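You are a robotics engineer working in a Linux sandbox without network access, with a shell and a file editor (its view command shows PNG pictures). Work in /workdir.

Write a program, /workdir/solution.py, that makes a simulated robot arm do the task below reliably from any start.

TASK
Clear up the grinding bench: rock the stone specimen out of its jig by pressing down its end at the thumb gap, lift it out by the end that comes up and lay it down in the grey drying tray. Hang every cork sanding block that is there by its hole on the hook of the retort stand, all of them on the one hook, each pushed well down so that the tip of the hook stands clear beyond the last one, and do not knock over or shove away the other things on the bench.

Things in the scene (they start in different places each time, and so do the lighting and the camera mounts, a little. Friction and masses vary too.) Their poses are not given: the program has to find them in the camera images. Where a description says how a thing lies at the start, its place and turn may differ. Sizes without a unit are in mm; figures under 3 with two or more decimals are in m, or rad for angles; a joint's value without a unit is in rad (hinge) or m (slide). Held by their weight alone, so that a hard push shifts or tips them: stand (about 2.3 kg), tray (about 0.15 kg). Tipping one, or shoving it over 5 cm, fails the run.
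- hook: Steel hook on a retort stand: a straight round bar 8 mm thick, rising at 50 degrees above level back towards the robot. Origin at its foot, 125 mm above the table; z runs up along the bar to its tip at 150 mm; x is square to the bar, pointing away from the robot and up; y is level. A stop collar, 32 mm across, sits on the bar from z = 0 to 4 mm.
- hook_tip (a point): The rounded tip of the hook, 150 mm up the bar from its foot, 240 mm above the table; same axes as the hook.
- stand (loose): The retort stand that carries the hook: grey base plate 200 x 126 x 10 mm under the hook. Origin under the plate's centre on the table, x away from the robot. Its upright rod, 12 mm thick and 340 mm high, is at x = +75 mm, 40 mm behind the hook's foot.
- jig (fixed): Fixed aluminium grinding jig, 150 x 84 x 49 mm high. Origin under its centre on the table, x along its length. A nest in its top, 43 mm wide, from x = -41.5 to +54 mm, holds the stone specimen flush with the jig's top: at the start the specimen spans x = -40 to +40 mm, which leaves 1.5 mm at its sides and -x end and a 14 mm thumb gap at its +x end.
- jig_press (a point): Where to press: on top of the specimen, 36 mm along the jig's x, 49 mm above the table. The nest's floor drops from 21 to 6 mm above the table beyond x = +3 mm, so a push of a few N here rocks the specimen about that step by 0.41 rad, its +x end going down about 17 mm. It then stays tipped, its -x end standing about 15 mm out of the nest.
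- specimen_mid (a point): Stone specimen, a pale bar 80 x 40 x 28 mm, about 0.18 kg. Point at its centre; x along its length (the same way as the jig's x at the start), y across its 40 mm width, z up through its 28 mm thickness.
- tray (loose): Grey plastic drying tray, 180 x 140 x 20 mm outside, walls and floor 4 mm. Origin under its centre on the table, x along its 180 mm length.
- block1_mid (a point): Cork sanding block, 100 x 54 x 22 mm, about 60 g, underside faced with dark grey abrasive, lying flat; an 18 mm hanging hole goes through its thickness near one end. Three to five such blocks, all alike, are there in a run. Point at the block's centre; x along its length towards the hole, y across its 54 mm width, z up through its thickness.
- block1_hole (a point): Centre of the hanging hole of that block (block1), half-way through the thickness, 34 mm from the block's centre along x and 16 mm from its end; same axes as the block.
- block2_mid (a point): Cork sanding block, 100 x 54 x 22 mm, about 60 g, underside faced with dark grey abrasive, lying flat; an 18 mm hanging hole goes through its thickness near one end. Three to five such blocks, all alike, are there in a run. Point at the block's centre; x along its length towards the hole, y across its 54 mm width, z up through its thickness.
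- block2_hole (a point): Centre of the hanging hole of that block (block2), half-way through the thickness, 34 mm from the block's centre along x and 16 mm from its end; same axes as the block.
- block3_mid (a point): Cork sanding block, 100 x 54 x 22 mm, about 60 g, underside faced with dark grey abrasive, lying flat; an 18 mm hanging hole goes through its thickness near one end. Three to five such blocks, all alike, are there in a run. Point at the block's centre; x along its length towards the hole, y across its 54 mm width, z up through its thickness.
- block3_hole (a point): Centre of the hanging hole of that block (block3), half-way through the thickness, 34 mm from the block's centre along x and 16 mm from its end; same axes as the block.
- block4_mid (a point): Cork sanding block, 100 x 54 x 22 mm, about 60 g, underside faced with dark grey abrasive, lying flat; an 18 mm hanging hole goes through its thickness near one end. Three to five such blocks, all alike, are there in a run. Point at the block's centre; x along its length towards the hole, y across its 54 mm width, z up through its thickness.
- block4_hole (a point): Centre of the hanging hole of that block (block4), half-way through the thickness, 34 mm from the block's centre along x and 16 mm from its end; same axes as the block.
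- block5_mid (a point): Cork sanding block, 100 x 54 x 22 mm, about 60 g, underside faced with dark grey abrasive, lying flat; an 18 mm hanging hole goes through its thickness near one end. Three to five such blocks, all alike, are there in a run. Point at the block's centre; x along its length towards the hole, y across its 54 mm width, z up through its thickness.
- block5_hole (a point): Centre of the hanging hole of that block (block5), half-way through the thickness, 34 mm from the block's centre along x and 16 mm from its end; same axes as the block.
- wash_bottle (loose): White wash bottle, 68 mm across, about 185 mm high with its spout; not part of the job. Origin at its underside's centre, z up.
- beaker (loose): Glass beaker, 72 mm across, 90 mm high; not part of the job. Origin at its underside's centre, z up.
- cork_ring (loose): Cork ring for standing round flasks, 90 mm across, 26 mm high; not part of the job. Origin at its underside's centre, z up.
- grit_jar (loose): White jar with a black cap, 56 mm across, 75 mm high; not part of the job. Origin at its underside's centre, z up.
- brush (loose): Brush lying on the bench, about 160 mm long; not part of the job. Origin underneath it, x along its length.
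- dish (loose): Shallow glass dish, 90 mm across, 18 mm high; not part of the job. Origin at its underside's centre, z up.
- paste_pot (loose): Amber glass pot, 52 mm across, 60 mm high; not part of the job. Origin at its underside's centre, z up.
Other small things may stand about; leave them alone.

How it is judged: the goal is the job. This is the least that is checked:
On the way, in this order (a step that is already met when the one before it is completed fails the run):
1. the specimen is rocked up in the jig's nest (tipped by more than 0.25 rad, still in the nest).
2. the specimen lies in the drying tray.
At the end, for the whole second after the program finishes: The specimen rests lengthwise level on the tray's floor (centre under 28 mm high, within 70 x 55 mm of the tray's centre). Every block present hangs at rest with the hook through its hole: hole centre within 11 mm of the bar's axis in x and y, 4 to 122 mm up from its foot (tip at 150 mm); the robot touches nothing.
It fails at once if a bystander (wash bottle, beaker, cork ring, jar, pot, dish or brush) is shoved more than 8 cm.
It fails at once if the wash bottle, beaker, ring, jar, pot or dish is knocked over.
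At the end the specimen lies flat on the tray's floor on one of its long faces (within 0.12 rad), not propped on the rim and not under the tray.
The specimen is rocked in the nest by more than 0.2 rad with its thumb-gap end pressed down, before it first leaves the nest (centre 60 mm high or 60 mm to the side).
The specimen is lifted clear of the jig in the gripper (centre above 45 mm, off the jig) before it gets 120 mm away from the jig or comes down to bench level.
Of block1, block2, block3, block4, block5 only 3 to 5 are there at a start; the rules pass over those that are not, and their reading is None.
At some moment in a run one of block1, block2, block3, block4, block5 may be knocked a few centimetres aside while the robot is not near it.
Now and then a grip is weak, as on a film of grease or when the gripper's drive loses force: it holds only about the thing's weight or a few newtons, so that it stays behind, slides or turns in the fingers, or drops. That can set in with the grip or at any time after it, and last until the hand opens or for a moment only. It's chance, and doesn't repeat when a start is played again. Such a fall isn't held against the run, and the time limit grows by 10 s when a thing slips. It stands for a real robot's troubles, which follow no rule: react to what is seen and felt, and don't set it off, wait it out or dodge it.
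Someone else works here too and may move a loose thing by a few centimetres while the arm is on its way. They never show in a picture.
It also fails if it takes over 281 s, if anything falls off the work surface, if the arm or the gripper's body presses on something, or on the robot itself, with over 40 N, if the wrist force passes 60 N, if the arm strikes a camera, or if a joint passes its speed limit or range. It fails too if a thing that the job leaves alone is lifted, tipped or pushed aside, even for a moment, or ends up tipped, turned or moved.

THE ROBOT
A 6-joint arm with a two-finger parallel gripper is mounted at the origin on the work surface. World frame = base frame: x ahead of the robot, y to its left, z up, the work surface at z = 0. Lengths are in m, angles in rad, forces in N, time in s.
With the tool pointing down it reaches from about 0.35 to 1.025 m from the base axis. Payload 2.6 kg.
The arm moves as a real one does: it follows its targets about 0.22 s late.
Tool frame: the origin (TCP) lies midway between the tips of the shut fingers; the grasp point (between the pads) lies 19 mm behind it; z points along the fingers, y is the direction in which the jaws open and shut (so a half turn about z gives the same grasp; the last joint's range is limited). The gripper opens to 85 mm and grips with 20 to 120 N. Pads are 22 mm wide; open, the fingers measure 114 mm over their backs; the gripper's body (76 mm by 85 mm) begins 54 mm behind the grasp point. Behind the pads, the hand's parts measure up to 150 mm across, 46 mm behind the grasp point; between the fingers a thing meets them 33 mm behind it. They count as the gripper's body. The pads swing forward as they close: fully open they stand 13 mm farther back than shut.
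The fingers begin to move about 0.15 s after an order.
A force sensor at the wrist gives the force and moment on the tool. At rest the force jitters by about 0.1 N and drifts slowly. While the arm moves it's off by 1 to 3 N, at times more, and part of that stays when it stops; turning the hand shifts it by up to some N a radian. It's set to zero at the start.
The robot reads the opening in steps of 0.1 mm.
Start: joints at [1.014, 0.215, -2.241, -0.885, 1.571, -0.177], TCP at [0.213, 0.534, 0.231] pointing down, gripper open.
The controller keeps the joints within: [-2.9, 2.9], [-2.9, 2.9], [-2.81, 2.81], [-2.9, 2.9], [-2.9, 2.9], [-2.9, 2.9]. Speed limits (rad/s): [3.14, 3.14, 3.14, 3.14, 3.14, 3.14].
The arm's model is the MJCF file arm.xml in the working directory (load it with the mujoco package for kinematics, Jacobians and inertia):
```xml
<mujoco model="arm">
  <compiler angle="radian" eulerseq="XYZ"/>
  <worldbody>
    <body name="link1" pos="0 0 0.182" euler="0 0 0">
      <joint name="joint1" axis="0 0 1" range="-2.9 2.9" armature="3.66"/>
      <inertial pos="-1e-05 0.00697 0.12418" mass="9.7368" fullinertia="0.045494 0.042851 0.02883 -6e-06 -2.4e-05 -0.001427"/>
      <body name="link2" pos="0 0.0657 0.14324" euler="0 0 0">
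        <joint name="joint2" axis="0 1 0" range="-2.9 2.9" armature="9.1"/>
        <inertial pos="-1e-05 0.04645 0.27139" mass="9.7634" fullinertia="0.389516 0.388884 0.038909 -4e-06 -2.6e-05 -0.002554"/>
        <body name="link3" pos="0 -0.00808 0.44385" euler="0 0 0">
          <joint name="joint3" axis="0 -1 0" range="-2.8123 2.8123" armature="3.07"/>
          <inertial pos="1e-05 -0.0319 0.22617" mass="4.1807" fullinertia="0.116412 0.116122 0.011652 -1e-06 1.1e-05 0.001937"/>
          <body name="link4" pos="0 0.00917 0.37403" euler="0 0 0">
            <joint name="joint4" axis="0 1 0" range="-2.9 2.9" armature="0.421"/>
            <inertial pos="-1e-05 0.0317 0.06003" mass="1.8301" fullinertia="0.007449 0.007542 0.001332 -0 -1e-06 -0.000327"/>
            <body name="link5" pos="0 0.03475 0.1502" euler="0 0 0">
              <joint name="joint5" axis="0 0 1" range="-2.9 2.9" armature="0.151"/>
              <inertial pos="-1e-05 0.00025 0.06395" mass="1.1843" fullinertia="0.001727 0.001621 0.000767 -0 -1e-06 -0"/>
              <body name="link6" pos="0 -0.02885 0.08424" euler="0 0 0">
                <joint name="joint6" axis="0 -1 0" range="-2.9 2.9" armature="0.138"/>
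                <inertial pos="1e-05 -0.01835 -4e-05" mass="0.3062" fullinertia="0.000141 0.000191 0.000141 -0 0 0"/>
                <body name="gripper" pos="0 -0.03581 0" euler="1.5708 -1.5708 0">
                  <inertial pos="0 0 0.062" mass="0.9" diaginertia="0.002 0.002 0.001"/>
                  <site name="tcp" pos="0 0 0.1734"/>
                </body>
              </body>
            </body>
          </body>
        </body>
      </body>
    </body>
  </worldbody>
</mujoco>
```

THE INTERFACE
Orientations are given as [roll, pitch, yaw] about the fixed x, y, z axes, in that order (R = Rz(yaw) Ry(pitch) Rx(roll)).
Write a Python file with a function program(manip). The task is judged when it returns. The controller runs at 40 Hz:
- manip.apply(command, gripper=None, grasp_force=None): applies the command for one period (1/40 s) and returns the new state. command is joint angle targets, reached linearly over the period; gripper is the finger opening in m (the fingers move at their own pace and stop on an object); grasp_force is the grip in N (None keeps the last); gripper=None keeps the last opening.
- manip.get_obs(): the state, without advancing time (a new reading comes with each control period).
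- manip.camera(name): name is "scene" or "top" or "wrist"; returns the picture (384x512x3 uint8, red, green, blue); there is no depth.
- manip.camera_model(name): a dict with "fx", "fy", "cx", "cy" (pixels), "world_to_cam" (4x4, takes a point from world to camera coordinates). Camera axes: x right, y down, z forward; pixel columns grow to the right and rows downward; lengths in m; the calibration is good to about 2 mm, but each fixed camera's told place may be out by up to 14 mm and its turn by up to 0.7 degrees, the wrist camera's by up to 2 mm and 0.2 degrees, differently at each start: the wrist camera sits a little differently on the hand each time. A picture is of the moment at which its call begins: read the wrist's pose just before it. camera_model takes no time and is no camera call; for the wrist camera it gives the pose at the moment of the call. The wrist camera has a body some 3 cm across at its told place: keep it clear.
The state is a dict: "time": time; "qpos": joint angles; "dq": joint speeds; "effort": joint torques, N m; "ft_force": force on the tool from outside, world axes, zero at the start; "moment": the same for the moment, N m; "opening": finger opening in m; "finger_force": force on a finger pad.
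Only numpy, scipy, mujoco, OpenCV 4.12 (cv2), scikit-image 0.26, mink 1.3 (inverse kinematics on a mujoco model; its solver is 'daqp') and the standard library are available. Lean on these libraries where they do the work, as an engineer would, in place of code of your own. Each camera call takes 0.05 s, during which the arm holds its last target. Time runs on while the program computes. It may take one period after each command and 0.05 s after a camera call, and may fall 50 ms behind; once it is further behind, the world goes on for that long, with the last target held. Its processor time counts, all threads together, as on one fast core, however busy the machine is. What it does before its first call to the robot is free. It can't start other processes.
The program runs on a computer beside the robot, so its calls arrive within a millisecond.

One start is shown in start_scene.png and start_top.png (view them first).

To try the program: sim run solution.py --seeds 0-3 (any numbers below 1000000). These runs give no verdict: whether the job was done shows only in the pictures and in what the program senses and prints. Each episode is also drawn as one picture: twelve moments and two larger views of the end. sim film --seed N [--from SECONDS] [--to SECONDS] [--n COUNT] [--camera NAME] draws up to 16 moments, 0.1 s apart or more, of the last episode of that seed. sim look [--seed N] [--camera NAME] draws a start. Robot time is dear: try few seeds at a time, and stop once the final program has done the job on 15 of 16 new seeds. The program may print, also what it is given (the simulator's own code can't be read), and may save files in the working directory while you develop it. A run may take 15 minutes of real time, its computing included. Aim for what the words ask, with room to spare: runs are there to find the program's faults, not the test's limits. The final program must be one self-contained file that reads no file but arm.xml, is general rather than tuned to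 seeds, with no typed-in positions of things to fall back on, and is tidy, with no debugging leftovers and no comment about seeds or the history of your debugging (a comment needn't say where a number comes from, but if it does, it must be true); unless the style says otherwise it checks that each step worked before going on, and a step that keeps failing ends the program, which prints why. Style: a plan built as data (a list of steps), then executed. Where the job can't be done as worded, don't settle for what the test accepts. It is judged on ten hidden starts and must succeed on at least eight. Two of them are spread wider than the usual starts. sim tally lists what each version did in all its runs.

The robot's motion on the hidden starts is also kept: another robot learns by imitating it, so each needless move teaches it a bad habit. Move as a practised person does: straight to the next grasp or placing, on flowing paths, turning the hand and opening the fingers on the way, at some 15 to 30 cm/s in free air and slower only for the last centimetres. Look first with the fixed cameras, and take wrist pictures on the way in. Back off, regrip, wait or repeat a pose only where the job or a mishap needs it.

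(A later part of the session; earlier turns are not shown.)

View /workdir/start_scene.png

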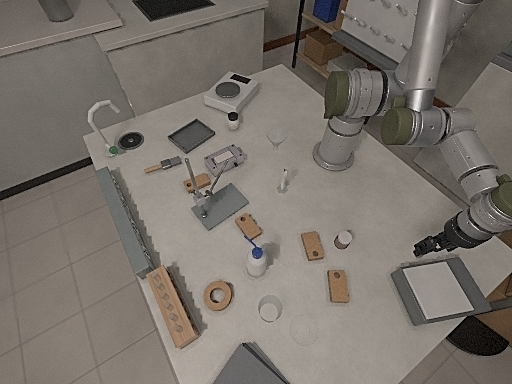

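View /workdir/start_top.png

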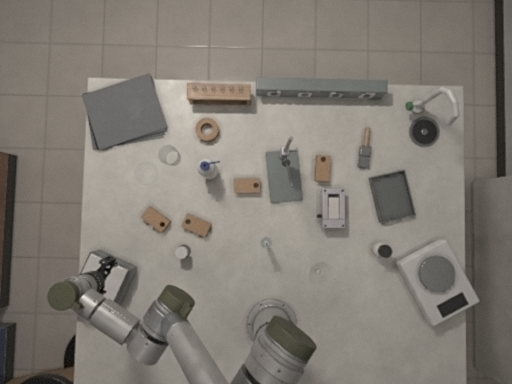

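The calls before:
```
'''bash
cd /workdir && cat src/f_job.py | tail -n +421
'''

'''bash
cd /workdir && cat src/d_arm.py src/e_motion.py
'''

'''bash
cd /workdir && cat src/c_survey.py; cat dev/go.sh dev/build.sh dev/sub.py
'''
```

```text
def grasps_for_moving(robot, bench):
    """Any grasps that would get a hemmed-in block out into the open, best first."""
    grips = [(abs(lean), grip_pose(back, lean) @ frame(yaw=yaw), lambda start: 0)
             for back in (0, 0.034, 0.068) for lean in (0, -0.3, 0.3, -0.55, 0.55, -0.8, 0.8) for yaw in (0, np.pi)]
    return sorted(grasp_goals(robot, bench, grips), key=lambda grasp: grasp.cost)


def sight_held(robot, bench, view, pitches=(0.0,)):
    """The carried block's pose in the hand, tried at some pitches about the pads; None if it does not show."""
    block, tool = bench.carried, robot.pose
    hidden = view.hidden
    view.hidden = hidden * (1 - cv2.dilate((view.cork > 0.9).astype(np.uint8), np.ones((7, 7), np.uint8)))
    starts = [tool @ PADS @ frame(pitch=pitch) @ inv(PADS) @ bench.in_hand for pitch in pitches]
    reach = {"x": 0.008, "y": 0.005, "z": 0.008, "yaw": 0.12} if len(starts) == 1 else {"x": 0.015, "z": 0.012, "pitch": 0.12}
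    pose, score = max((block.fit(view, start, reach) for start in starts), key=lambda item: item[1])
    level = {"x": 0.003, "y": 0.003, "yaw": 0.05}
    pose = block.polish([view], pose, {**level, "z": 0.003, "pitch": 0.05})
    change = inv(tool @ bench.in_hand) @ pose
    if abs(transform(change, (HOLE_X, 0, 0))[2]) < 0.005 and change[2, 2] > np.cos(0.12):
        # So small a change in depth is beyond what the picture can tell: the block has stayed in its plane.
        flat = frame(*change[:2, 3], yaw=np.arctan2(change[1, 0], change[0, 0]))
        pose = block.polish([view], tool @ bench.in_hand @ flat, level)
    view.hidden = hidden
    print("     held", hole_shift(bench, inv(tool) @ pose).round(4), round(transform(change, (HOLE_X, 0, 0))[2], 4), round(change[2, 0], 3), round(change[1, 0], 3), round(score, 2))
    return inv(tool) @ pose if score > (0.3 if block.overturned else 0.4) else None


def hole_shift(bench, held):
    """How far the carried block's hole is from where it was in the hand, in the block's axes."""
    return transform(inv(bench.in_hand) @ held, (HOLE_X, 0, 0)) - (HOLE_X, 0, 0)


def has_slipped(bench, held):
    return held is None or np.any(np.abs(hole_shift(bench, held)) > (0.006, 0.012, 0.006))


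def grip_is_sound(robot, bench):
    """Measure how the block now sits in the hand; True if it can be hung like that."""
    view = robot.look("wrist")
    held = sight_held(robot, bench, view)
    if has_slipped(bench, held):
        held = sight_held(robot, bench, view, np.arange(-1.8, 0.5, 0.2))
        bench.slips += 1
    if held is None:                        # out of sight: take it that the block dangles
        bench.in_hand = PADS @ frame(pitch=-1.2) @ inv(PADS) @ bench.in_hand
        return False
    bench.in_hand = held
    x, _, z = transform(inv(held), (0, 0, -setback(BLOCK[1])))
    return (bench.slips < 2 and robot.state["finger_force"] > 0.5 * BLOCK_FORCE
            and abs(x) < BLOCK[0] / 2 - 0.005 and -BLOCK[2] / 2 < z < BLOCK[2] / 2 - 0.005
            and any(hook_goals(robot, bench, inv(held), len(bench.hung))))


def set_down(robot, bench):
    """Lay the carried block on a spot that a block has been taken from."""
    grip = inv(bench.in_hand)
    lean = np.arctan2(grip[0, 2], -grip[2, 2])
    droop = lean - np.clip(lean, -0.5, 0.5)
    level = frame(np.clip(grip[0, 3], -0.04, 0.04), 0, -0.004) @ frame(pitch=droop) @ shifted(grip, -grip[:3, 3])
    robot.arm.arrange(bench.things(), BLOCK_OPENING, bench.in_hand)
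    options = []
    for spot, yaw in itertools.product(bench.vacated or [bench.carried.pose], (0, np.pi)):
        spot = spot @ frame(yaw=yaw)
        # A dangling block is drawn backwards as it comes down, so that it swings out flat.
        slant = 0.09 * (UP + 0.5 * (droop > 0.4) * spot[:3, 0])
        track = descent(shifted(spot @ level, slant), 0.1)
        track = track.then(-slant, 0.05) if droop else track.then(-0.75 * slant, 0.15).then(-0.25 * slant, 0.04)
        options += [(yaw / 2, goal) for goal in goals_for(robot.arm, track)]
    move = robot.plan(ranked(robot, options)[:8])
    robot.follow(move, until=0.10 if droop else 0.03)
    robot.follow(move, touch=(UP, 3.5))
    robot.settle()
    bench.carried.pose = move.goal.track.poses[-1] @ inv(level)
    bench.carried.fallen = bench.carried.overturned
    robot.release(BLOCK_OPENING + 0.005)
    robot.await_opening(BLOCK_OPENING)


def topple(robot, bench, pose, size):
    """Push over a block that stands on a narrow face, towards the side with most room."""
    robot.release(0.0)
    robot.arm.arrange(bench.things(), 0.0)
    options = []
    for side, yaw in itertools.product((1, -1), (0, np.pi)):
        way = side * pose[:3, 1]
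        start = shifted(pose @ frame(z=size[2] / 2 - 0.014, yaw=yaw) @ POINT_DOWN, -(size[1] / 2 + 0.022) * way)
        landing = shifted(pose, (size[1] + size[2]) / 2 * way)
        room = min(distance(landing, other) for poses in bench.things().values() for other in poses)
        track = descent(start, 0.08).then((0.016 + size[1]) * way, 0.05)
        options += [(-40 * min(room, 0.15), goal) for goal in goals_for(robot.arm, track, [1])]
    robot.follow(robot.plan(ranked(robot, options)), touch=(UP, 6))
    robot.settle()
    robot.let_go_at = pose[:3, 3]


def seek_block(robot, bench, looks=5):
    """Find the block that was let go and add it to those on the bench; False if it does not show."""
    for views, area in itertools.islice(look_around(robot, bench), looks):
        found = find_fallen_blocks(views, area)
        print("     fallen", [(b.pose[:3, 3].round(3).tolist(), b.pose[2, :2].round(2).tolist(), b.overturned) for b in found])
        for block in found:
            if block.pose[2, 3] < 0.075 and not any(distance(block.pose, other.pose) < 0.03 and turn(block.pose, other.pose) < 0.4
                                                    for other in bench.blocks):
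                block.pose = rested(bench, block.pose)
                bench.blocks.append(block)
                return True
        for pose, size in find_standing_blocks(views, area):
            if nearest(pose, bench.blocks + found) > 0.07:
                topple(robot, bench, pose, size)
                raise Failed("the block stood on its edge and had to be laid over")
    return False


def stand_aside(robot, bench):
    """Take the arm back to where it started, out of the top camera's way."""
    robot.release(0.085)
    robot.arm.arrange(bench.things(), 0.085)
    robot.follow(robot.plan(goals_for(robot.arm, Track.at(robot.home), [1])))
    robot.settle()


def rested(bench, pose):
    """A block's measured pose, made exactly level if it is nearly so on a known floor."""
    level = frame(*pose[:2, 3], bench.floor(pose) + BLOCK[2] / 2, yaw=np.arctan2(pose[1, 0], pose[0, 0]))
    return level if distance(level, pose) < 0.004 and turn(level, pose) < 0.13 else pose


def pick_block(robot, bench):
    """Grip the handiest block by its sides."""
    if robot.held_width:
        if grip_is_sound(robot, bench):
            return
        set_down(robot, bench)
    if bench.carried and robot.let_go_at[2] < 0.07:     # let go so low, it lies where it was taken from or put
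        bench.blocks.append(bench.carried)
        robot.release(BLOCK_OPENING + 0.005)
    bench.carried = None
    if bench.missing() > 0 and not seek_block(robot, bench):
        stand_aside(robot, bench)
    bench.update_blocks(bench.look_down(robot))
    if not bench.hung:
        bench.block_count = max(bench.block_count, len(bench.blocks))
    if not bench.blocks:
        raise Failed("a block is nowhere to be seen")
    grasps, hemmed_in = grasps_for_hanging(robot, bench), False
    if not grasps or grasps[0].gap < 0.002:
        others = grasps_for_moving(robot, bench)
        hemmed_in = bool(others) and (not grasps or others[0].gap > grasps[0].gap + 0.004)
        grasps = others if hemmed_in else grasps
    robot.arm.arrange(bench.things(), BLOCK_OPENING)
    move = robot.plan([grasp.goal for grasp in grasps[:6]])
    grasp = next(grasp for grasp in grasps if grasp.goal is move.goal)
    print("     gap", round(grasp.gap, 4), hemmed_in, grasp.goal.wrist)
    block = grasp.block
    robot.await_opening(min(robot.opening, 0.060))
    robot.follow(move, until=move.left[0] - 0.04)
    robot.release(grasp.opening)

    bench.missed.append(grasp.goal.track.poses[-1])
    seen, turned = False, move.left_when_turned(0.3) - 0.02
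    for until in (min(0.19, turned), 0.085):
        robot.follow(move, until=until)
        seen |= home_in(robot, bench, move, grasp)
    if not seen:
        bench.blocks.remove(block)
        robot.let_go_at = block.pose[:3, 3]
        robot.abandon(move, "the block is not under the hand")
    if robot.follow(move, touch=(UP, 8)):
        raise Failed("the fingers landed on something")
    robot.settle(0.003)
    robot.grip(BLOCK[1], BLOCK_FORCE, meanwhile=lambda: bench.stand_moved(robot, 0.002))
    bench.missed.pop()
    bench.blocks.remove(block)
    bench.carried, bench.slips = block, 0
    held = inv(robot.pose) @ block.pose
    heading = np.pi * (held[0, 0] < 0)
    upright = inv(POINT_DOWN) @ frame(yaw=heading) @ held
    bench.in_hand = frame(yaw=heading) @ POINT_DOWN @ frame(
        upright[0, 3], 0, upright[2, 3], pitch=np.arctan2(-upright[2, 0], upright[0, 0]))
    held = sight_held(robot, bench, robot.look("wrist"))
    if held is not None:
        bench.in_hand = held
    if grasp.back[2] < 0.9:
        robot.way_out = [(0.008 * UP, 0.1), (0.09 * grasp.back, 0.2)]
    if hemmed_in:
        set_down(robot, bench)
        raise Failed("the block first had to be moved into the open")
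    if not block.fallen:
        bench.vacated.append(block.pose)


def home_in(robot, bench, move, grasp):
    """Correct the way down to a block from a wrist picture; False if the picture does not show it."""
    block, aim = grasp.block, grasp.block.pose
    view = robot.look("wrist")
    if block.fallen:
        pose, score = block.fit(view, aim, {"x": 0.012, "y": 0.012, "yaw": 0.1})
        found = [pose] if score > 0.25 else []
    else:
        others = [other for other in bench.blocks if other is not block]
        found = [seen.pose for seen in find_blocks(view, around(aim, 0.14)) if nearest(seen.pose, others) > 0.03]
    if not found:
        return False
    block.pose = block.polish([view], min(found, key=lambda pose: distance(pose, aim)), {"x": 0.003, "y": 0.003, "yaw": 0.05})
    print("     block", (block.pose - aim)[:3, 3].round(4), round(turn(block.pose, aim), 3))
    if turn(block.pose, aim) > 0.5:
        robot.abandon(move, "the block has been moved")
    robot.arm.arrange(bench.things(without=[block]), grasp.opening)
    robot.correct(move, block.pose @ inv(aim) @ move.goal.track.poses, check=True)
    return True


def hole_height(robot, bench):
    return (inv(bench.stand @ HOOK) @ robot.pose @ bench.in_hand @ frame(HOLE_X))[2, 3]


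def sight_hook(robot, bench, view):
    """The stand's pose from a wrist picture; as it was if the hook's tip is not in plain view."""
    view.hide(transform(robot.pose @ bench.in_hand, box_corners(BLOCK / 2)), 3)
    if not view.sees(edge_pixels(view, HOOK_TIP, bench.stand)[0]).all():
        return bench.stand
    bare = (transform(inv(HOOK), STAND_NEAR[:, :3])[:, 2] > max(bench.hung, default=0) + 0.015) & (STAND_NEAR[:, 6] != 0)
    cork = cv2.dilate(view.cork, np.ones((15, 15), np.uint8))
    plain = sample(cork, edge_pixels(view, STAND_NEAR, bench.stand)[0][None])[0] < 0.5
    outline = STAND_NEAR[bare | plain]
    reach = 0.006 if bench.hook_seen else 0.025
    stand, score = fit(view, view.light, outline, bench.stand, {"x": reach, "y": reach, "yaw": 2 * reach})
    bar = fit(view, view.light, STAND_NEAR[bare], stand, {"x": 0.0003})[1]
    print("     hook", ((stand - bench.stand) @ HOOK @ frame(z=.15))[:3, 3].round(4), round(score, 2), round(bar, 2))
    if score < 0.35 or bar < 0.3:
        return bench.stand
    bench.hook_seen = True
    return stand


def hang_block(robot, bench):
    """Thread the block onto the hook and push it down."""
    del bench.hung[bench.block_count - 1:]
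    options = list(hook_goals(robot, bench, inv(bench.in_hand), len(bench.hung)))
    if not bench.hook_seen:
        options = list(from_the_side(robot.arm, options))
    robot.arm.arrange(bench.things(), BLOCK[1], bench.in_hand)
    start = robot.posture
    move = robot.plan([goal for _, goal in sorted(options, key=lambda o: o[0] + effort(start, o[1].postures[0]))][:6])
    axis = (bench.stand @ HOOK)[:3, 2]
    entry = move.left_at(np.argmin(np.abs(move.goal.track.speeds - 0.04)))

    sighting = not bench.hook_seen
    for before in (0.11, 0.055) if sighting else (0.09,):
        robot.follow(move, until=entry + before)
        view = robot.look("wrist")
        held = sight_held(robot, bench, view)
        if has_slipped(bench, held):
            robot.abandon(move, "the block has shifted in the fingers")
        stand = bench.stand
        if sighting and turn(robot.pose, move.goal.track.poses[0]) < 0.5:
            stand = sight_hook(robot, bench, view)
        robot.correct(move, stand @ inv(bench.stand) @ move.goal.track.poses @ bench.in_hand @ inv(held))
        bench.stand, bench.in_hand = stand, held
        if not sighting:
            robot.follow(move, until=entry + 0.055)
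            if bench.stand_moved(robot):
                robot.abandon(move, "the stand has been moved")
    robot.follow(move, until=entry + 0.008)
    if has_slipped(bench, sight_held(robot, bench, robot.look("wrist"))):
        robot.abandon(move, "the block has shifted in the fingers")
    if bench.stand_moved(robot) or not bench.hook_seen:
        robot.abandon(move, "the hook is not where it was expected")

    try:
        if robot.follow(move, until=entry - 0.036, touch=(axis, 4)):
            bench.hook_seen = False
            raise Failed("the hook missed the hole")
        robot.follow(move, touch=(axis, 4))
        robot.settle(0.002)
    except Failed:
        if robot.held_width:
            robot.way_out = [(max(ENTRY - hole_height(robot, bench), 0.01) * axis, 0.1)]
            raise
    height = hole_height(robot, bench)
    slipped = not robot.held_width or has_slipped(bench, sight_held(robot, bench, robot.look("wrist")))
    robot.release(BLOCK_OPENING)
    robot.way_out = [(0.045 * axis, 0.2)]
    if slipped and seek_block(robot, bench, looks=2):
        raise Failed("the block fell beside the hook")
    seat = COLLAR + BLOCK[2] * (len(bench.hung) + 0.5)
    print("     hung", round(height, 4), round(seat, 4), slipped, robot.wrist, robot.target.round(2))
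    bench.stack_loose = slipped or height > max(seat, WELL_DOWN) + 0.008
    bench.hung = [min(h, height - BLOCK[2] * (len(bench.hung) - k)) for k, h in enumerate(bench.hung)] + [height]
    bench.carried = None


def tamp_stack(robot, bench):
    """Press the blocks down the hook with the fingertips, if the last one may have stuck."""
    if not bench.stack_loose:
        return
    bench.stand_moved(robot)
    options = list(hook_goals(robot, bench, TAMP, len(bench.hung) - 1, TAMP_OPENING))
    bench.hung[-1] = HOOK_LENGTH - BLOCK[2] / 2
    robot.arm.arrange(bench.things(), BLOCK_OPENING)
    start = robot.posture
    move = robot.plan([goal for _, goal in sorted(options, key=lambda o: o[0] + effort(start, o[1].postures[0]))])
    axis = (bench.stand @ HOOK)[:3, 2]
    robot.await_opening(0.060)
    robot.follow(move, until=move.left[0] - 0.05)
    robot.release(TAMP_OPENING)
    robot.follow(move, until=move.left_at(0))
    robot.follow(move, touch=(axis, 8))
    robot.settle()
    bench.in_hand = inv(TAMP)
    bench.hung[-1] = hole_height(robot, bench)
    print("     tamped", bench.hung)
    robot.way_out = [((ENTRY - bench.hung[-1]) * axis, 0.15)]
    bench.stack_loose = bench.hung[-1] > max(COLLAR + BLOCK[2] * len(bench.hung), WELL_DOWN) + 0.004
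    if bench.stack_loose:
        raise Failed("the blocks are stuck high on the hook")


def withdraw(robot, bench):
    """Take the hand clear, and make sure that no block is left on the bench."""
    robot.await_opening(robot.opening)
    robot.way_out.append((0.05 * UP, 0.2))
    robot.leave()
    for view in (bench.look_down(robot), robot.look("wrist")):
        bench.update_blocks(view)
    if bench.blocks:
        raise Failed("a block is still on the bench")


# ---------------------------------------------------------------- the plan

@dataclass
class Step:
    name: str
    run: object
    back: int = 0                           # how many steps to go back when it fails
    tries: int = 5


def make_plan(bench):
    plan = [Step("rock the specimen", rock_specimen),
            Step("grip the specimen", grip_specimen, back=1),
            Step("lay the specimen in the tray", lay_in_tray, back=2)]
    for number in range(1, bench.block_count + 1):
        plan += [Step(f"pick block {number}", pick_block), Step(f"hang block {number}", hang_block, back=1)]
    return plan + [Step("press the blocks down", tamp_stack, tries=3), Step("clear the bench", withdraw, back=3)]


def execute(plan, robot, bench):
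    index = 0
    while index < len(plan):
        step = plan[index]
        try:
            print("     ", round(robot.state["time"], 2), step.name)
            step.run(robot, bench)
            index += 1
        except Failed as why:
            step.tries -= 1
            print(f"{robot.state['time']:.1f} s, {step.name}: {why}")
            if step.tries == 0:
                print(f"Giving up: cannot {step.name}.")
                return
            index -= step.back
    print(f"Done: the specimen is in the tray and {len(bench.hung)} blocks are on the hook.")


def program(manip):
    arm = Arm()
    robot = Robot(manip, arm)
    try:
        bench = Bench(robot)
    except Failed as why:
        print(f"Giving up: {why}.")
        return
    execute(make_plan(bench), robot, bench)
```

```text

# ---------------------------------------------------------------- the arm and its room

ARM, HAND, WRIST, BULK = 1, 2, 4, 8         # collision groups; BULK is the hand without its fingers
LINK_SHAPES = [                             # body, from, to, radius, group, groups that it must avoid
    ("world", (0, 0, 0), (0, 0, 0.25), 0.064, 0, ARM | HAND),
    ("link1", (0, -0.100, 0.143), (0, 0.066, 0.143), 0.073, 0, ARM | HAND),
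    ("link2", (0, 0, 0), (0, 0.110, 0), 0.068, 0, ARM | HAND),
    ("link2", (0, 0.060, 0), (0, 0.060, 0.444), 0.042, 0, ARM | HAND),
    ("link2", (0, 0, 0.444), (0, 0.150, 0.444), 0.065, 0, HAND),
    ("link3", (0, -0.100, 0), (0, 0, 0), 0.070, ARM, HAND),
    ("link3", (0, -0.045, 0), (0, -0.045, 0.374), 0.040, ARM, HAND | WRIST),
    ("link3", (0, -0.120, 0.374), (0, 0.010, 0.374), 0.062, ARM, HAND),
    ("link4", (0, 0, 0), (0, 0.082, 0), 0.058, ARM, 0),
    ("link4", (0, 0.035, 0), (0, 0.035, 0.150), 0.052, ARM, 0),
    ("link5", (0, 0, 0), (0, 0, 0.084), 0.050, ARM, 0),
    ("link5", (0, 0.065, 0.084), (0, -0.065, 0.084), 0.050, ARM | WRIST, 0),
    ("gripper", (0, 0, 0), (0, 0, 0.060), 0.043, HAND | BULK, 0),
]
BOX, CYLINDER, SPHERE = mujoco.mjtGeom.mjGEOM_BOX, mujoco.mjtGeom.mjGEOM_CYLINDER, mujoco.mjtGeom.mjGEOM_SPHERE


def standing(kind, length, width, height, x=0.0, z=0.0):
    return kind, (length / 2, width / 2, height / 2) if kind == BOX else (length / 2, height / 2, 0), frame(x, 0, z + height / 2)


OBSTACLES = {                               # how many at most, and the parts: type, half sizes, place
    "stand": (1, [standing(BOX, *PLATE), standing(CYLINDER, 0.020, 0.020, ROD_HEIGHT, ROD_X),
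                  standing(BOX, 0.070, 0.070, 0.050, 0.062, 0.090),
                  (CYLINDER, (HOOK_RADIUS, HOOK_LENGTH / 2, 0), HOOK @ frame(z=HOOK_LENGTH / 2))]),
    "hung": (5, [(BOX, (0.052, 0.032, 0.011), frame())]),
    "jig": (1, [standing(BOX, *JIG), (BOX, (0.006, 0.009, 0.006), frame(-0.030, 0.050, 0.035))]),
    "tray": (1, [(BOX, (TRAY[0] / 2, 0.002, 0.010), frame(0, side * 0.068, 0.010)) for side in (1, -1)]
             + [(BOX, (0.002, TRAY[1] / 2, 0.010), frame(side * 0.088, 0, 0.010)) for side in (1, -1)]),
    "block": (6, [(BOX, BLOCK / 2, frame())]),
    "bottle": (1, [standing(CYLINDER, 0.076, 0.076, 0.150), standing(CYLINDER, 0.150, 0.150, 0.045, z=0.145)]),
    "beaker": (5, [standing(CYLINDER, 0.076, 0.076, 0.090)]),
    "jar": (5, [standing(CYLINDER, 0.060, 0.060, 0.075)]),
    "ring": (3, [standing(CYLINDER, 0.090, 0.090, 0.026)]),
    "dish": (2, [standing(CYLINDER, 0.090, 0.090, 0.018)]),
    "brush": (1, [standing(BOX, *BRUSH)]),
    "camera": (1, [(SPHERE, (0.100, 0, 0), frame())]),
}
CLUTTER = 0.125                             # the arm's links stay above anything small and unlisted
SIGHT = 0.040                               # clearances are measured up to this
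JOINT_LIMITS = np.array([2.88, 2.88, 2.79, 2.88, 2.88, 2.885])
PLANNING_LIMITS = JOINT_LIMITS - [0.1, 0.1, 0.05, 0.2, 0.1, 0.035]       # leaves room for corrections


def setback(opening):
    """How far the fingertips stand behind the TCP at an opening."""
    return 0.057 * (0.995 - np.sqrt(1 - (opening / 0.114 - 0.1) ** 2))


def finger_boxes(opening):
    """(half sizes, centre) in the tool frame of each side's fingertip, finger, linkage and knuckle, and the palm."""
    y, z = opening / 2, -setback(opening)
    boxes = [((0.019, 0.030, 0.020), (0, 0, -0.072))]
    for side in (1, -1):
        boxes += [((0.011, 0.004, 0.005), (0, side * (y + 0.004), z - 0.005)),
                  ((0.011, 0.007, 0.017), (0, side * (y + 0.007), z - 0.027)),
                  ((0.019, 0.020, 0.030), (0, side * (y + 0.0125), z - 0.074)),
                  ((0.019, 0.010, 0.020), (0, side * 0.053, -0.098))]
    return boxes


def box_corners(half, centre=(0, 0, 0)):
    return np.array(list(itertools.product((-1, 1), repeat=3))) * half + centre


class Arm:
    """Kinematics, and a MuJoCo collision model of the arm among the things on the bench.

    Routes are drawn in postures: the TCP's position, the pitch of link 4, and joints 5 and 6.
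    A straight line between two postures turns the wrist over without meeting a singularity.
    """

    def __init__(self):
        spec = mujoco.MjSpec.from_file("arm.xml")

        def add(body, group, avoids, **shape):
            return spec.body(body).add_geom(contype=group, conaffinity=avoids, margin=SIGHT, **shape)

        links = [add(body, group, avoids, type=CYLINDER, fromto=[*start, *end], size=[radius, 0, 0])
                 for body, start, end, radius, group, avoids in LINK_SHAPES]
        self.tcp = spec.site("tcp").pos.copy()
        body = add("gripper", HAND | BULK, 0, type=BOX, size=[0.038, 0.0425, 0.020], pos=self.tcp - [0, 0, 0.093])
        fingers = [add("gripper", HAND, 0, type=BOX, size=half) for half, _ in finger_boxes(0)]
        camera = add("gripper", HAND | BULK, 0, type=SPHERE, size=[0.020, 0, 0])
        load = add("gripper", HAND, 0, type=BOX, size=BLOCK / 2)
        for avoids, height in ((ARM, CLUTTER - 0.012), (BULK, 0.0)):
            add("world", 0, avoids, type=mujoco.mjtGeom.mjGEOM_PLANE, size=[2, 2, 1], pos=[0, 0, height])
        things = {name: [[add("world", 0, ARM | HAND, type=kind, size=size) for kind, size, _ in parts]
                         for _ in range(count)] for name, (count, parts) in OBSTACLES.items()}
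        self.model = spec.compile()
        self.model.opt.disableflags |= mujoco.mjtDisableBit.mjDSBL_MIDPHASE
        self.model.geom_sameframe[:] = 0
        self.data = mujoco.MjData(self.model)
        self.fingers, self.camera, self.load = [g.id for g in fingers], camera.id, load.id
        self.visible = [g.id for g in [*links, body, *fingers]]
        self.things = {name: [[g.id for g in parts] for parts in slots] for name, slots in things.items()}

        _, link1, link2, link3, link4, link5, link6, gripper = self.model.body_pos
        self.shoulder, self.upper_arm, self.forearm = link1[2] + link2[2], link3[2], link4[2]
        self.wrist_link, self.tool = link5[2] + link6[2], self.tcp[2] - link6[1] - gripper[1]
        self.sideways = link2[1] + link3[1] + link4[1] + link5[1]

    def pose(self, joints):
        self.data.qpos[:] = joints
        mujoco.mj_kinematics(self.model, self.data)
        pose = np.eye(4)
        pose[:3, :3], pose[:3, 3] = self.data.site_xmat[0].reshape(3, 3), self.data.site_xpos[0]
        return pose

    def posture(self, joints):
        return np.r_[self.pose(joints)[:3, 3], joints[1] - joints[2] + joints[3], joints[4:]]

    def postures(self, poses, wrist, roll=0.0):
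        """Postures for tool poses; wrist is the sign of joint 5, and joint 6 starts nearest to roll."""
        poses = np.asarray(poses)
        position, axis = poses[:, :3, 3], poses[:, :3, 2]
        centre = position - self.tool * axis
        heading = np.arctan2(centre[:, 1], centre[:, 0]) - np.arcsin(
            np.minimum(self.sideways / np.hypot(centre[:, 0], centre[:, 1]), 1))
        ahead = np.c_[np.cos(heading), np.sin(heading), np.zeros_like(heading)]
        pitch = np.arctan2(-wrist * axis[:, 2], wrist * np.sum(axis * ahead, axis=1))
        pitch = (pitch + np.pi / 2) % (2 * np.pi) - np.pi / 2
        link = ahead * np.sin(pitch)[:, None] + UP * np.cos(pitch)[:, None]
        fifth = wrist * np.arccos(-np.sum(axis * np.cross(UP, ahead), axis=1))
        sixth = np.arctan2(-np.sum(link * poses[:, :3, 1], axis=1), np.sum(link * poses[:, :3, 0], axis=1))
        return np.c_[position, pitch, fifth, np.unwrap(np.r_[roll, sixth])[1:]]

    def joints(self, postures, limits=JOINT_LIMITS):
        """Joint angles for postures, elbow up; None if any is out of reach."""
        x, y, z, pitch, fifth, sixth = postures.T
        aside = self.sideways - self.tool * np.cos(fifth)
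        with np.errstate(invalid="ignore"):
            ahead = np.sqrt(x * x + y * y - aside * aside)
            out = ahead - self.tool * np.sin(fifth) * np.cos(pitch) - self.wrist_link * np.sin(pitch)
            up = z + self.tool * np.sin(fifth) * np.sin(pitch) - self.wrist_link * np.cos(pitch) - self.shoulder
            bend = np.arccos((out * out + up * up - self.upper_arm ** 2 - self.forearm ** 2)
                             / (2 * self.upper_arm * self.forearm))
        lean = np.arctan2(out, up) - np.arctan2(self.forearm * np.sin(bend), self.upper_arm + self.forearm * np.cos(bend))
        joints = np.c_[np.arctan2(y, x) - np.arctan2(aside, ahead), lean, -bend, pitch - lean - bend, fifth, sixth]
        return joints if np.all(np.abs(joints) <= limits) and np.all(bend > 0.3) else None

    def place(self, geom, pose):
        self.model.geom_pos[geom] = pose[:3, 3]
        mujoco.mju_mat2Quat(self.model.geom_quat[geom], pose[:3, :3].flatten())

    def arrange(self, things, opening, load=None):
        """Set out the obstacles (poses by kind), the fingers, and the pose in hand of what is carried."""
        for name, slots in self.things.items():
            for geoms, pose in itertools.zip_longest(slots, things.get(name, [])[:len(slots)]):
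                self.model.geom_conaffinity[geoms] = 0 if pose is None else ARM | HAND
                if pose is not None:
                    for geom, (_, _, place) in zip(geoms, OBSTACLES[name][1]):
                        self.place(geom, pose @ place)
        self.model.geom_pos[self.fingers] = [self.tcp + centre for _, centre in finger_boxes(opening)]
        self.model.geom_contype[self.load] = 0 if load is None else HAND
        if load is not None:
            self.place(self.load, shifted(load, self.tcp))

    def gap(self, joints):
        """Least distance from the robot and its load to anything."""
        self.data.qpos[:] = joints
        mujoco.mj_kinematics(self.model, self.data)
        mujoco.mj_collision(self.model, self.data)
        if not self.data.ncon:
            return SIGHT
        gaps = self.data.contact.dist.copy()
        for k in np.flatnonzero(gaps < 0):  # the box collider's overlaps are not reliable with a wide margin
            gaps[k] = mujoco.mj_geomDistance(self.model, self.data, *self.data.contact.geom[k], SIGHT, None)
        return min(gaps.min(), SIGHT)

    def hide_in(self, view, joints):
        self.pose(joints)
        for geom in self.visible:
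            corners = box_corners(self.model.geom_aabb[geom, 3:])
            view.hide(corners @ self.data.geom_xmat[geom].reshape(3, 3).T + self.data.geom_xpos[geom], 2)


# ---------------------------------------------------------------- motion

PERIOD = 0.025
SPEED, JOINT_SPEED, ACCELERATION = 0.30, 2.0, 0.7
LEAD = 0.08                                 # targets run this far ahead, against the arm's lag
HOVER = 0.135                               # the TCP crosses the bench no lower than this
BUMP = 22                                   # a force at the wrist, in N, beyond which the arm gives way
ROOM = 0.030                                # clearance kept in free air
SHAPES = sorted(itertools.product((0.10, 0.04, 0.012), (0, 0.04, 0.08, 0.13, 0.20), (0, -0.06, 0.06, -0.12, -0.18),
                                  ((0.0, 0.8), (0.0, 0.55), (0.3, 0.95))),
                key=lambda shape: np.hypot(shape[1], shape[2]))   # handle, rise, swing out, span of the turn


@dataclass
class Track:
    """Tool poses to pass through, with the speed at which to reach each."""
    poses: np.ndarray
    speeds: np.ndarray

    @classmethod
    def at(cls, pose, speed=SPEED):
        return cls(pose[None], np.array([speed]))

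    def then(self, offset, speed):
        """The track carried on in a straight line."""
        count = int(np.ceil(np.linalg.norm(offset) / 0.012))
        more = [shifted(self.poses[-1], np.multiply(offset, (k + 1) / count)) for k in range(count)]
        return Track(np.array([*self.poses, *more]), np.r_[self.speeds, [speed] * count])


def descent(goal, slow, creep=0.012, start=HOVER, back=UP):
    """A straight line from hovering height down to a pose, slow over the last bit; back points up along it."""
    length = max(start - goal[2, 3], creep + 0.004)
    return Track.at(shifted(goal, back * length)).then(-back * (length - creep), 0.18).then(-back * creep, slow)


@dataclass
class Goal:
    """The last stretch of a move, and the wrist's branch on it."""
    track: Track
    wrist: int
    postures: np.ndarray
    joints: np.ndarray

    def gap(self, arm):
        return min(arm.gap(joints) for joints in self.joints[::-3])


def goals_for(arm, track, wrists=(1, -1)):
    """Every way in which the arm can follow a track."""
    for wrist in wrists:
        postures = arm.postures(track.poses, wrist)
        for wrap in (0, -np.sign(postures[0, 5]) * 2 * np.pi):
            wrapped = postures + [0, 0, 0, 0, 0, wrap]
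            joints = arm.joints(wrapped, PLANNING_LIMITS) if np.abs(wrapped[:, 5]).max() < np.pi else None
            if joints is not None:
                yield Goal(track, wrist, wrapped, joints)


def effort(start, end):
    """Rough time from one posture to another."""
    return np.linalg.norm(end[:3] - start[:3]) / SPEED + np.linalg.norm(end[3:] - start[3:]) / JOINT_SPEED


def bridge(way_out, way_in, shape, count=40):
    """A curve of postures that leaves along one stretch and arrives along another."""
    handle, rise, swing, (first, last) = shape
    start, end = way_out[-1], way_in[0]
    span = np.linalg.norm(end[:3] - start[:3])

    def lead(tip, behind, length):
        return (tip - behind)[:3] * min(length, 0.35 * span) / max(np.linalg.norm((tip - behind)[:3]), 1e-9)

    s = np.linspace(0, 1, count + 2)[1:-1, None]
    controls = [start[:3], start[:3] + lead(start, way_out[-2:][0], max(handle, 0.06)),
                end[:3] + lead(end, way_in[:2][-1], handle), end[:3]]
    curve = sum(c * (1 - s) ** (3 - k) * s ** k * p for k, (c, p) in enumerate(zip((1, 3, 3, 1), controls)))
    outward = (start + end)[:2] / np.linalg.norm((start + end)[:2])
    curve += np.sin(np.pi * s) ** 2 * np.r_[swing * outward, rise]
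    return np.hstack([curve, start[3:] + smoothstep((s - first) / (last - first)) * (end - start)[3:]])


def choose_shape(arm, way_out, way_in):
    """The most direct bridge that keeps its distance from everything, or None."""
    ends = np.array([way_out[-1], way_in[0]])
    end_gaps = np.array([arm.gap(joints) for joints in arm.joints(ends)])
    limits = np.maximum(PLANNING_LIMITS + 0.02, np.abs(arm.joints(ends)).max(axis=0) + 1e-6)
    for room in (ROOM, ROOM / 3):
        for shape in SHAPES:
            curve = bridge(way_out, way_in, shape)
            joints = arm.joints(curve, limits)
            away = np.linalg.norm(curve[:, None, :3] - ends[:, :3], axis=2)
            if joints is None or np.any(curve[away.min(axis=1) > 0.06, 2] < HOVER):
                continue
            needed = np.minimum(room, (end_gaps - 0.004 + 3 * room * np.maximum(away - 0.03, 0)).min(axis=1))
            if all(arm.gap(joints[k]) >= needed[k] for phase in (2, 0, 1, 3) for k in range(phase, len(curve), 4)):
                return shape
    return None


class Move:
    """A timed path: a way out, a bridge and a goal. The goal can be corrected while it runs."""

    def __init__(self, arm, way_out, out_speeds, goal=None, shape=None):
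        self.arm, self.way_out, self.goal, self.shape = arm, way_out, goal, shape
        postures = self.postures(goal)
        tail = goal.track.speeds if goal else []
        speeds = np.r_[out_speeds, [SPEED] * (len(postures) - len(out_speeds) - len(tail)), tail]
        self.progress = self.timed(postures, speeds)
        self.targets = self.sampled(arm.joints(postures))
        along = np.r_[0, np.cumsum(np.linalg.norm(np.diff(postures[:, :3], axis=0), axis=1))]
        self.remaining = along[-1] - along
        self.left = np.interp(self.progress, np.arange(len(along)), self.remaining)
        self.tick = 0

    def left_at(self, index):
        """The length that is left at one of the goal's poses."""
        return self.remaining[index - len(self.goal.postures)]

    def left_when_turned(self, tolerance):
        """The length that is left once the wrist is turned nearly as it will be at the goal."""
        off = np.linalg.norm((self.postures(self.goal) - self.goal.postures[0])[:, 3:], axis=1)
        return self.remaining[np.argmax(off < tolerance)]

    def postures(self, goal):
        if goal is None:
            return self.way_out
        return np.vstack([self.way_out, bridge(self.way_out, goal.postures, self.shape), goal.postures])

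    def timed(self, postures, speeds):
        """The fractional path index at each control period, within the speed and acceleration limits."""
        index = np.arange(0, len(postures) - 1 + 1e-6, 1 / 8)
        points, joints = [resample(path, index) for path in (postures[:, :3], self.arm.joints(postures))]
        travel = np.linalg.norm(np.diff(points, axis=0), axis=1)
        swing = np.abs(np.diff(joints, axis=0)).max(axis=1)
        length = np.maximum(travel, swing * SPEED / JOINT_SPEED) + 1e-9
        limit = length / (np.maximum(travel / np.repeat(speeds[1:], 8), swing / JOINT_SPEED) + 1e-9)
        speed = np.r_[0, np.minimum(limit[:-1], limit[1:]), 0]
        for k in range(len(length)):
            speed[k + 1] = min(speed[k + 1], np.sqrt(speed[k] ** 2 + 2 * ACCELERATION * length[k]))
        for k in reversed(range(len(length))):
            speed[k] = min(speed[k], np.sqrt(speed[k + 1] ** 2 + 2 * ACCELERATION * length[k]))
        times = np.r_[0, np.cumsum(2 * length / (speed[:-1] + speed[1:]))]
        return np.interp(np.arange(-PERIOD, times[-1] + 3 * PERIOD, PERIOD), times, index)

    def sampled(self, joints):
        targets = ndimage.uniform_filter1d(resample(joints, self.progress), 5, axis=0, mode="nearest")
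        return targets + LEAD / PERIOD * np.diff(targets, axis=0, append=targets[-1:])

    def correct(self, poses):
        """Blend over to the same move ending in corrected poses; False if the arm cannot."""
        postures = self.arm.postures(poses, self.goal.wrist, self.goal.postures[0, 5])
        goal = Goal(Track(poses, self.goal.track.speeds), self.goal.wrist, postures, None)
        joints = self.arm.joints(self.postures(goal))
        if joints is None:
            return False
        goal.joints = joints[-len(poses):]
        change = self.sampled(joints) - self.targets
        size = max(np.linalg.norm(postures[-1, :3] - self.goal.postures[-1, :3]) / 0.08, np.abs(change).max() / 0.8)
        ticks = min((0.25 + size) / PERIOD, max(len(change) - self.tick - 1, 1))
        self.targets += change * smoothstep((np.arange(len(change)) - self.tick) / ticks)[:, None]
        self.goal = goal
        return True

    def slow_to(self, speed):
        """Run the rest of the move no faster than this."""
        ticks, rate, last = [max(self.tick - 1, 0)], 1.0, len(self.targets) - 1
        pace = np.maximum(-np.gradient(self.left) / PERIOD, speed)
        while ticks[-1] < last:
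            rate = max(rate - 0.15, speed / pace[int(ticks[-1])])
            ticks.append(min(ticks[-1] + rate, last))
        self.targets, self.left, self.tick = resample(self.targets, ticks), resample(self.left[:, None], ticks)[:, 0], 1

    def brake(self):
        """Cut the move short with a smooth stop."""
        self.targets = resample(self.targets, self.tick - 1 + np.cumsum(np.linspace(1, 0, 10)))
        self.left, self.tick = np.zeros(len(self.targets)), 0


def resample(path, index):
    return np.column_stack([np.interp(index, np.arange(len(path)), column) for column in path.T])


class Robot:
    """The arm as it is commanded: moves, fingers, cameras and the sense of touch."""

    def __init__(self, manip, arm):
        self.manip, self.arm = manip, arm
        self.state = manip.get_obs()
        self.target = np.array(self.state["qpos"])
        self.resting_force = np.array(self.state["ft_force"])
        self.opening, self.held_width = 0.0, None
        self.home = self.pose
        self.let_go_at = self.pose[:3, 3]   # where the hand last lost or released a thing
        self.way_out = []                   # (offset, speed) stretches that lead clear of where the hand is
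        camera = inv(self.pose) @ inv(manip.camera_model("wrist")["world_to_cam"])
        arm.place(arm.camera, shifted(camera, arm.tcp))

    @property
    def pose(self):
        return self.arm.pose(self.state["qpos"])

    @property
    def wrist(self):
        return 1 if self.target[4] > 0 else -1

    @property
    def posture(self):
        return self.arm.posture(self.target)

    def step(self, **fingers):
        self.state = self.manip.apply(self.target, **fingers)
        self.resting_force += 0.03 * (self.state["ft_force"] - self.resting_force)

    def wait(self, done, timeout):
        end = self.state["time"] + timeout
        while not done() and self.state["time"] < end:
            if np.linalg.norm(self.state["ft_force"]) > BUMP:
                self.target = np.array(self.state["qpos"])
            self.step()

    def settle(self, tolerance=0.0015):
        self.wait(lambda: distance(self.pose, self.arm.pose(self.target)) < tolerance
                  or np.abs(self.state["dq"]).max() < 0.003, 0.6)

    def halt(self):
        self.target = np.array(self.state["qpos"])
        self.step()

    def look(self, name):
        self.state = self.manip.get_obs()
        view = View(self.manip.camera_model(name), self.manip.camera(name))
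        if name == "wrist":
            for half, centre in finger_boxes(self.state["opening"]):
                view.hide(transform(self.pose, box_corners(half, centre)), 2)
        else:
            self.arm.hide_in(view, self.state["qpos"])
        return view

    def leaving(self, rise):
        """Postures and speeds along the way out; with rise, it leads up clear of the things on the bench."""
        track = Track.at(self.arm.pose(self.target))
        for offset, speed in self.way_out:
            track = track.then(offset, speed)
        height = track.poses[-1, 2, 3]
        if rise and height < 0.08:
            track = track.then((0.085 - height) * UP, 0.25)
        rest = self.posture
        postures = np.vstack([rest, self.arm.postures(track.poses, self.wrist, rest[5])[1:]])
        if len(postures) > 1 and abs(np.sin(rest[4])) < 0.5:
            postures[:, 3:] = rest[3:]
        postures[:, 5] = np.clip(postures[:, 5], -JOINT_LIMITS[5], JOINT_LIMITS[5])
        while len(postures) > 1 and self.arm.joints(postures) is None:
            postures = postures[:-1]
        return postures, track.speeds[:len(postures)]

    def plan(self, goals, rise=True):
        """A move to the first of the goals to which there is a clear route."""
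        way_out, speeds = self.leaving(rise)
        for goal in goals:
            shape = choose_shape(self.arm, way_out, goal.postures)
            if shape:
                return Move(self.arm, way_out, speeds, goal, shape)
        raise Failed("there is no clear route")

    def leave(self):
        """Take the way out and stop."""
        postures, speeds = self.leaving(rise=True)
        if len(postures) > 1:
            self.follow(Move(self.arm, postures, speeds))
        self.settle()

    def follow(self, move, until=0.0, touch=None):
        """Run a move until so much of its length is left.

        touch is (direction, force): the hand halts, and True is returned, if it is pushed so hard that way.
        """
        self.way_out = []
        before, felt = self.resting_force.copy(), 0
        while move.tick < len(move.targets) and (until == 0 or move.left[move.tick] > until):
            self.target = move.targets[move.tick]
            move.tick += 1
            self.step()
            force = self.state["ft_force"]
            if touch:
                push = (force - before) @ touch[0]
                felt = felt + 1 if push > touch[1] else 0
                if felt > 1 or push > touch[1] + 4:     # a single small reading may be the arm's own motion
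                    self.halt()
                    return True
            if np.linalg.norm(force) > BUMP and force @ (self.arm.pose(self.target) - self.pose)[:3, 3] < -0.001 * BUMP:
                self.halt()
                self.way_out = [(0.02 * force / np.linalg.norm(force), 0.1)]
                raise Failed("the hand met something")
            if self.held_width and self.state["opening"] < self.held_width - 0.012:
                self.held_width, self.let_go_at = None, self.pose[:3, 3]
                self.abandon(move, "it slipped out of the fingers")
        return False

    def abandon(self, move, why):
        """Bring a move to a smooth stop and fail the step."""
        move.brake()
        self.follow(move)
        self.settle()
        raise Failed(why)

    def correct(self, move, poses, check=False):
        """Redirect a running move; with check, not if a large change takes it close to something."""
        was = move.goal
        if not move.correct(poses):
            self.abandon(move, "the corrected move is out of reach")
        if check and distance(poses[-1], was.track.poses[-1]) > 0.016 and move.goal.gap(self.arm) < 0.008:
            self.abandon(move, "it has been moved close to something")

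    def grip(self, width, force, meanwhile=lambda: None):
        """Close the fingers on a thing of this width, a second time if the grip feels weak."""
        for _ in range(2):
            self.step(gripper=0.0, grasp_force=force)
            meanwhile()
            self.wait(lambda: self.state["finger_force"] > 0.8 * force or self.state["opening"] < width - 0.010, 0.6)
            self.step()
            closed_to, firm = self.state["opening"], self.state["finger_force"] > 0.5 * force
            if firm and -0.007 < closed_to - width < 0.007:
                self.held_width = closed_to
                return
            self.release(self.opening)
            self.await_opening(self.opening)
            if firm or abs(closed_to - width) > 0.007:
                break
        raise Failed(f"no firm grip: the fingers closed to {1000 * closed_to:.0f} mm for {1000 * width:.0f} mm")

    def release(self, opening):
        if self.held_width:
            self.let_go_at = self.pose[:3, 3]
        self.held_width, self.opening = None, opening
        self.step(gripper=opening)

    def await_opening(self, opening):
        self.wait(lambda: self.state["opening"] > opening - 0.003, 1.0)
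```

```text

def locate(name, outline, guesses, top, scene, scene_offset=None, taken=()):
    """The guess at a thing's pose that both fixed cameras bear out best, and how far off the scene camera puts it."""
    reach = 0.055 if scene_offset is None else 0.018
    found = [(0.55, None, None)]
    for guess in guesses:
        if all(distance(guess, other) > 0.1 for other in taken):
            pose, above = fit(top, top.light, outline, guess, {**FLAT, "x": 0.014})
            start = pose if scene_offset is None else shifted(pose, scene_offset)
            seen, aside = fit(scene, scene.light, outline, start, {"x": reach, "y": reach, "yaw": 0.03})
            shown = top.sees(edge_pixels(top, outline, pose)[0]).mean()
            found.append((above * shown + aside, pose, seen[:3, 3] - pose[:3, 3]))
    _, pose, offset = max(found, key=lambda item: item[0])
    if pose is None:
        raise Failed(f"the {name} is not in the fixed cameras' pictures")
    return pose, offset


def level_guesses(top, outline, degrees, count):
    return [pose for pose, _ in search(top, top.light, outline, np.radians(degrees), count)]


def find_tray(top, scene):
    return locate("tray", TRAY_RIM, level_guesses(top, TRAY_RIM, range(0, 180, 6), 4), top, scene)


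def find_stand(top, scene, scene_offset, taken):
    guesses = level_guesses(top, PLATE_RIM, range(-60, 61, 6), 6)
    return locate("stand", STAND, guesses, top, scene, scene_offset, taken)


def find_jig(top, scene, scene_offset, taken):
    """The jig is told by its dark marks or, when it glares, by its bright top."""
    guesses = (level_guesses(top, JIG_FAR, range(0, 360, 8), 4)
               + level_guesses(top, rectangle(JIG, JIG[2], HIGHER, 0.006), range(0, 180, 8), 2))
    ends = [pose @ frame(yaw=yaw) for pose in guesses for yaw in (0, np.pi)]
    return locate("jig", np.vstack([JIG_FAR, JIG_RIM]), ends, top, scene, scene_offset, taken)[0]


def circle_kernel(radius, cell):
    """Weights along a circle, and the bearing of each of their cells."""
    half = int(radius / cell) + 2
    u, v = np.mgrid[-half:half + 1, -half:half + 1]
    band = np.maximum(1 - np.abs(np.hypot(u, v) - radius / cell), 0)
    return band / band.sum(), np.arctan2(v, u)


def edge_circles(view, radius, height, area, cell):
    """For each spot of the area, how well a level circle there lies on edges of any sign."""
    flat = view.rectified(view.light, area, height, cell)
    gx, gy = cv2.Sobel(flat, -1, 0, 1) / 4, cv2.Sobel(flat, -1, 1, 0) / 4
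    strength = gx * gx + gy * gy + 0.3 ** 2
    band, bearing = circle_kernel(radius, cell)
    return (cv2.filter2D((gx * gx - gy * gy) / strength, -1, band * np.cos(2 * bearing))
            + cv2.filter2D(2 * gx * gy / strength, -1, band * np.sin(2 * bearing)))


def faint_circles(view, radius, height, area, cell):
    """The same for the faint dark line that a rim of clear glass makes."""
    lines = cv2.GaussianBlur(view.light, (0, 0), 1.5) - view.light
    busy = cv2.dilate((np.abs(lines) > 0.35).astype(np.uint8), np.ones((5, 5), np.uint8)) | view.hidden
    flat = view.rectified(np.clip(lines / 0.12, -1, 1) * (1 - busy), area, height, cell)
    return cv2.filter2D(flat, -1, circle_kernel(radius, cell)[0])


def find_round_things(top, scene, scene_offset, shapes, count, barred, circles=edge_circles, least=1.3, cell=0.004):
    """Poses of upright round things, by their rims and feet in both fixed cameras.

    barred(points) tells which spots of the bench are known to hold something else.
    """
    x, y = np.meshgrid(np.arange(*BENCH[0], cell), np.arange(*BENCH[1], cell), indexing="ij")
    scene_area = [(low + d, high + d + cell) for (low, high), d in zip(BENCH, scene_offset)]
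    slack = np.ones((int(0.02 / cell) | 1,) * 2, np.uint8)
    score = np.zeros_like(x)
    for radius, height in shapes:
        above, aside = [sum(circles(view, radius, z, area, cell)[:x.shape[0], :x.shape[1]] for z in (0.002, height))
                        for view, area in ((top, BENCH), (scene, scene_area))]
        score = np.maximum(score, above + cv2.dilate(aside, slack))
    score[barred(np.dstack([x, y, np.zeros_like(x)]))] = 0
    return [frame(x[i, j], y[i, j]) for i, j in peaks(score, count, int(0.1 / cell) | 1) if score[i, j] > least]


def find_brush(top, barred):
    """The brush, as a wooden handle with a dark head at one end; a list of at most one pose."""
    handle, head = rectangle((0.085, 0.018), 0.012, HIGHER, 0.004), rectangle((0.078, 0.040), 0.012, LOWER, 0.005)
    found = []
    for pose, score in search(top, top.warmth, handle, np.radians(np.arange(0, 180, 10)), 10):
        if not barred(pose[:3, 3]) and top.rectified(top.cork, around(pose, 0.04), 0.012, 0.004).mean() < 0.25:
            for end in (pose, pose @ frame(yaw=np.pi)):
                end, darkness = fit(top, top.light, head, end @ frame(0.08), {"x": 0.02, "y": 0.003, "yaw": 0.1})
                found.append((score * darkness, end @ frame(-0.041)))
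    return [pose for score, pose in sorted(found, key=lambda item: -item[0])[:1] if score > 0.06]


def find_bottle(top):
    """The wash bottle, by its blue cap; a list of at most one pose."""
    cap = cv2.blur(top.rectified(np.clip(-top.warmth, 0, 5), BENCH, BOTTLE_CAP, 0.004), (7, 7))
    return [frame(*(np.array(BENCH)[:, 0] + 0.004 * spot)) for spot in peaks(cap, 1, 9) if cap.max() > 2]


def is_clear(view, pose):
    """Whether the thing at a pose is of clear glass: nothing on it is much darker than the bench."""
    patch = view.rectified(view.light, around(pose, 0.06), 0.04, 0.004)
    return np.median(patch) - np.percentile(patch[7:-7, 7:-7], 5) < 3


def covers(things, margin):
    """A test of which points lie within a margin of the footprints of (pose, size) pairs."""
    return lambda points: np.any([np.all(np.abs(transform(inv(pose), points)[..., :2]) < size[:2] / 2 + margin, axis=-1)
                                  for pose, size in things], axis=0)


def find_bystanders(top, scene, scene_offset, known):
    """Poses of the things to keep clear of, by kind."""
    bottle, brush = find_bottle(top), find_brush(top, covers(known, 0.015))
    known = known + [(pose, np.full(2, 0.05)) for pose in bottle] + [(pose, BRUSH) for pose in brush]
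    rings = find_round_things(top, scene, scene_offset, [CORK_RING], 3, covers(known, 0.04))
    corky = [(pose, np.full(2, 0.04)) for pose in rings
             if top.rectified(top.cork, around(pose, 0.04), BLOCK[2], 0.004).mean() > 0.25]
    pots = find_round_things(top, scene, scene_offset, POT_SHAPES, 5, covers(known + corky, 0.025))
    clear = [is_clear(scene, shifted(pose, scene_offset)) for pose in pots]
    taken = known + corky + [(pose, np.full(2, 0.06)) for pose in pots]
    dishes = find_round_things(top, scene, scene_offset, [DISH], 2, covers(taken, 0.04), faint_circles, 0.8, 0.002)
    return {"bottle": bottle, "brush": brush, "ring": rings, "dish": dishes,
            "beaker": [pose for pose, glass in zip(pots, clear) if glass],
            "jar": [pose for pose, glass in zip(pots, clear) if not glass]}

# usage: go.sh seed...   (full output in data/out_SEED.txt)
sh dev/build.sh
for s in "$@"; do sim run dev/run.py --seeds $s > data/out_$s.txt; grep -vE '^ +(held|scene|block|[0-9.]+ (pick|hang|rock|grip|lay|press|clear))|^1 run|printed:' data/out_$s.txt; for f in data/run_1?????????*.pkl; do [ -f $f ] && mv $f data/run_$s.pkl; done; done
cat src/a_head.py src/b_vision.py src/c_survey.py src/d_arm.py src/e_motion.py src/f_job.py > solution.py
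(cat solution.py dev/harness.py; echo "FAULTS=dict([$FAULTS])") > dev/run.py
def sub(f,*pairs):
    f='/workdir/'+f;s=open(f).read()
    for a,b in zip(pairs[::2],pairs[1::2]):
        assert s.count(a)==1,(f,s.count(a),a); s=s.replace(a,b)
    open(f,'w').write(s)
def between(f,a,b,new):
    f='/workdir/'+f;s=open(f).read();i=s.index(a);j=s.index(b,i) if b else len(s)
    open(f,'w').write(s[:i]+new+s[j:])
```

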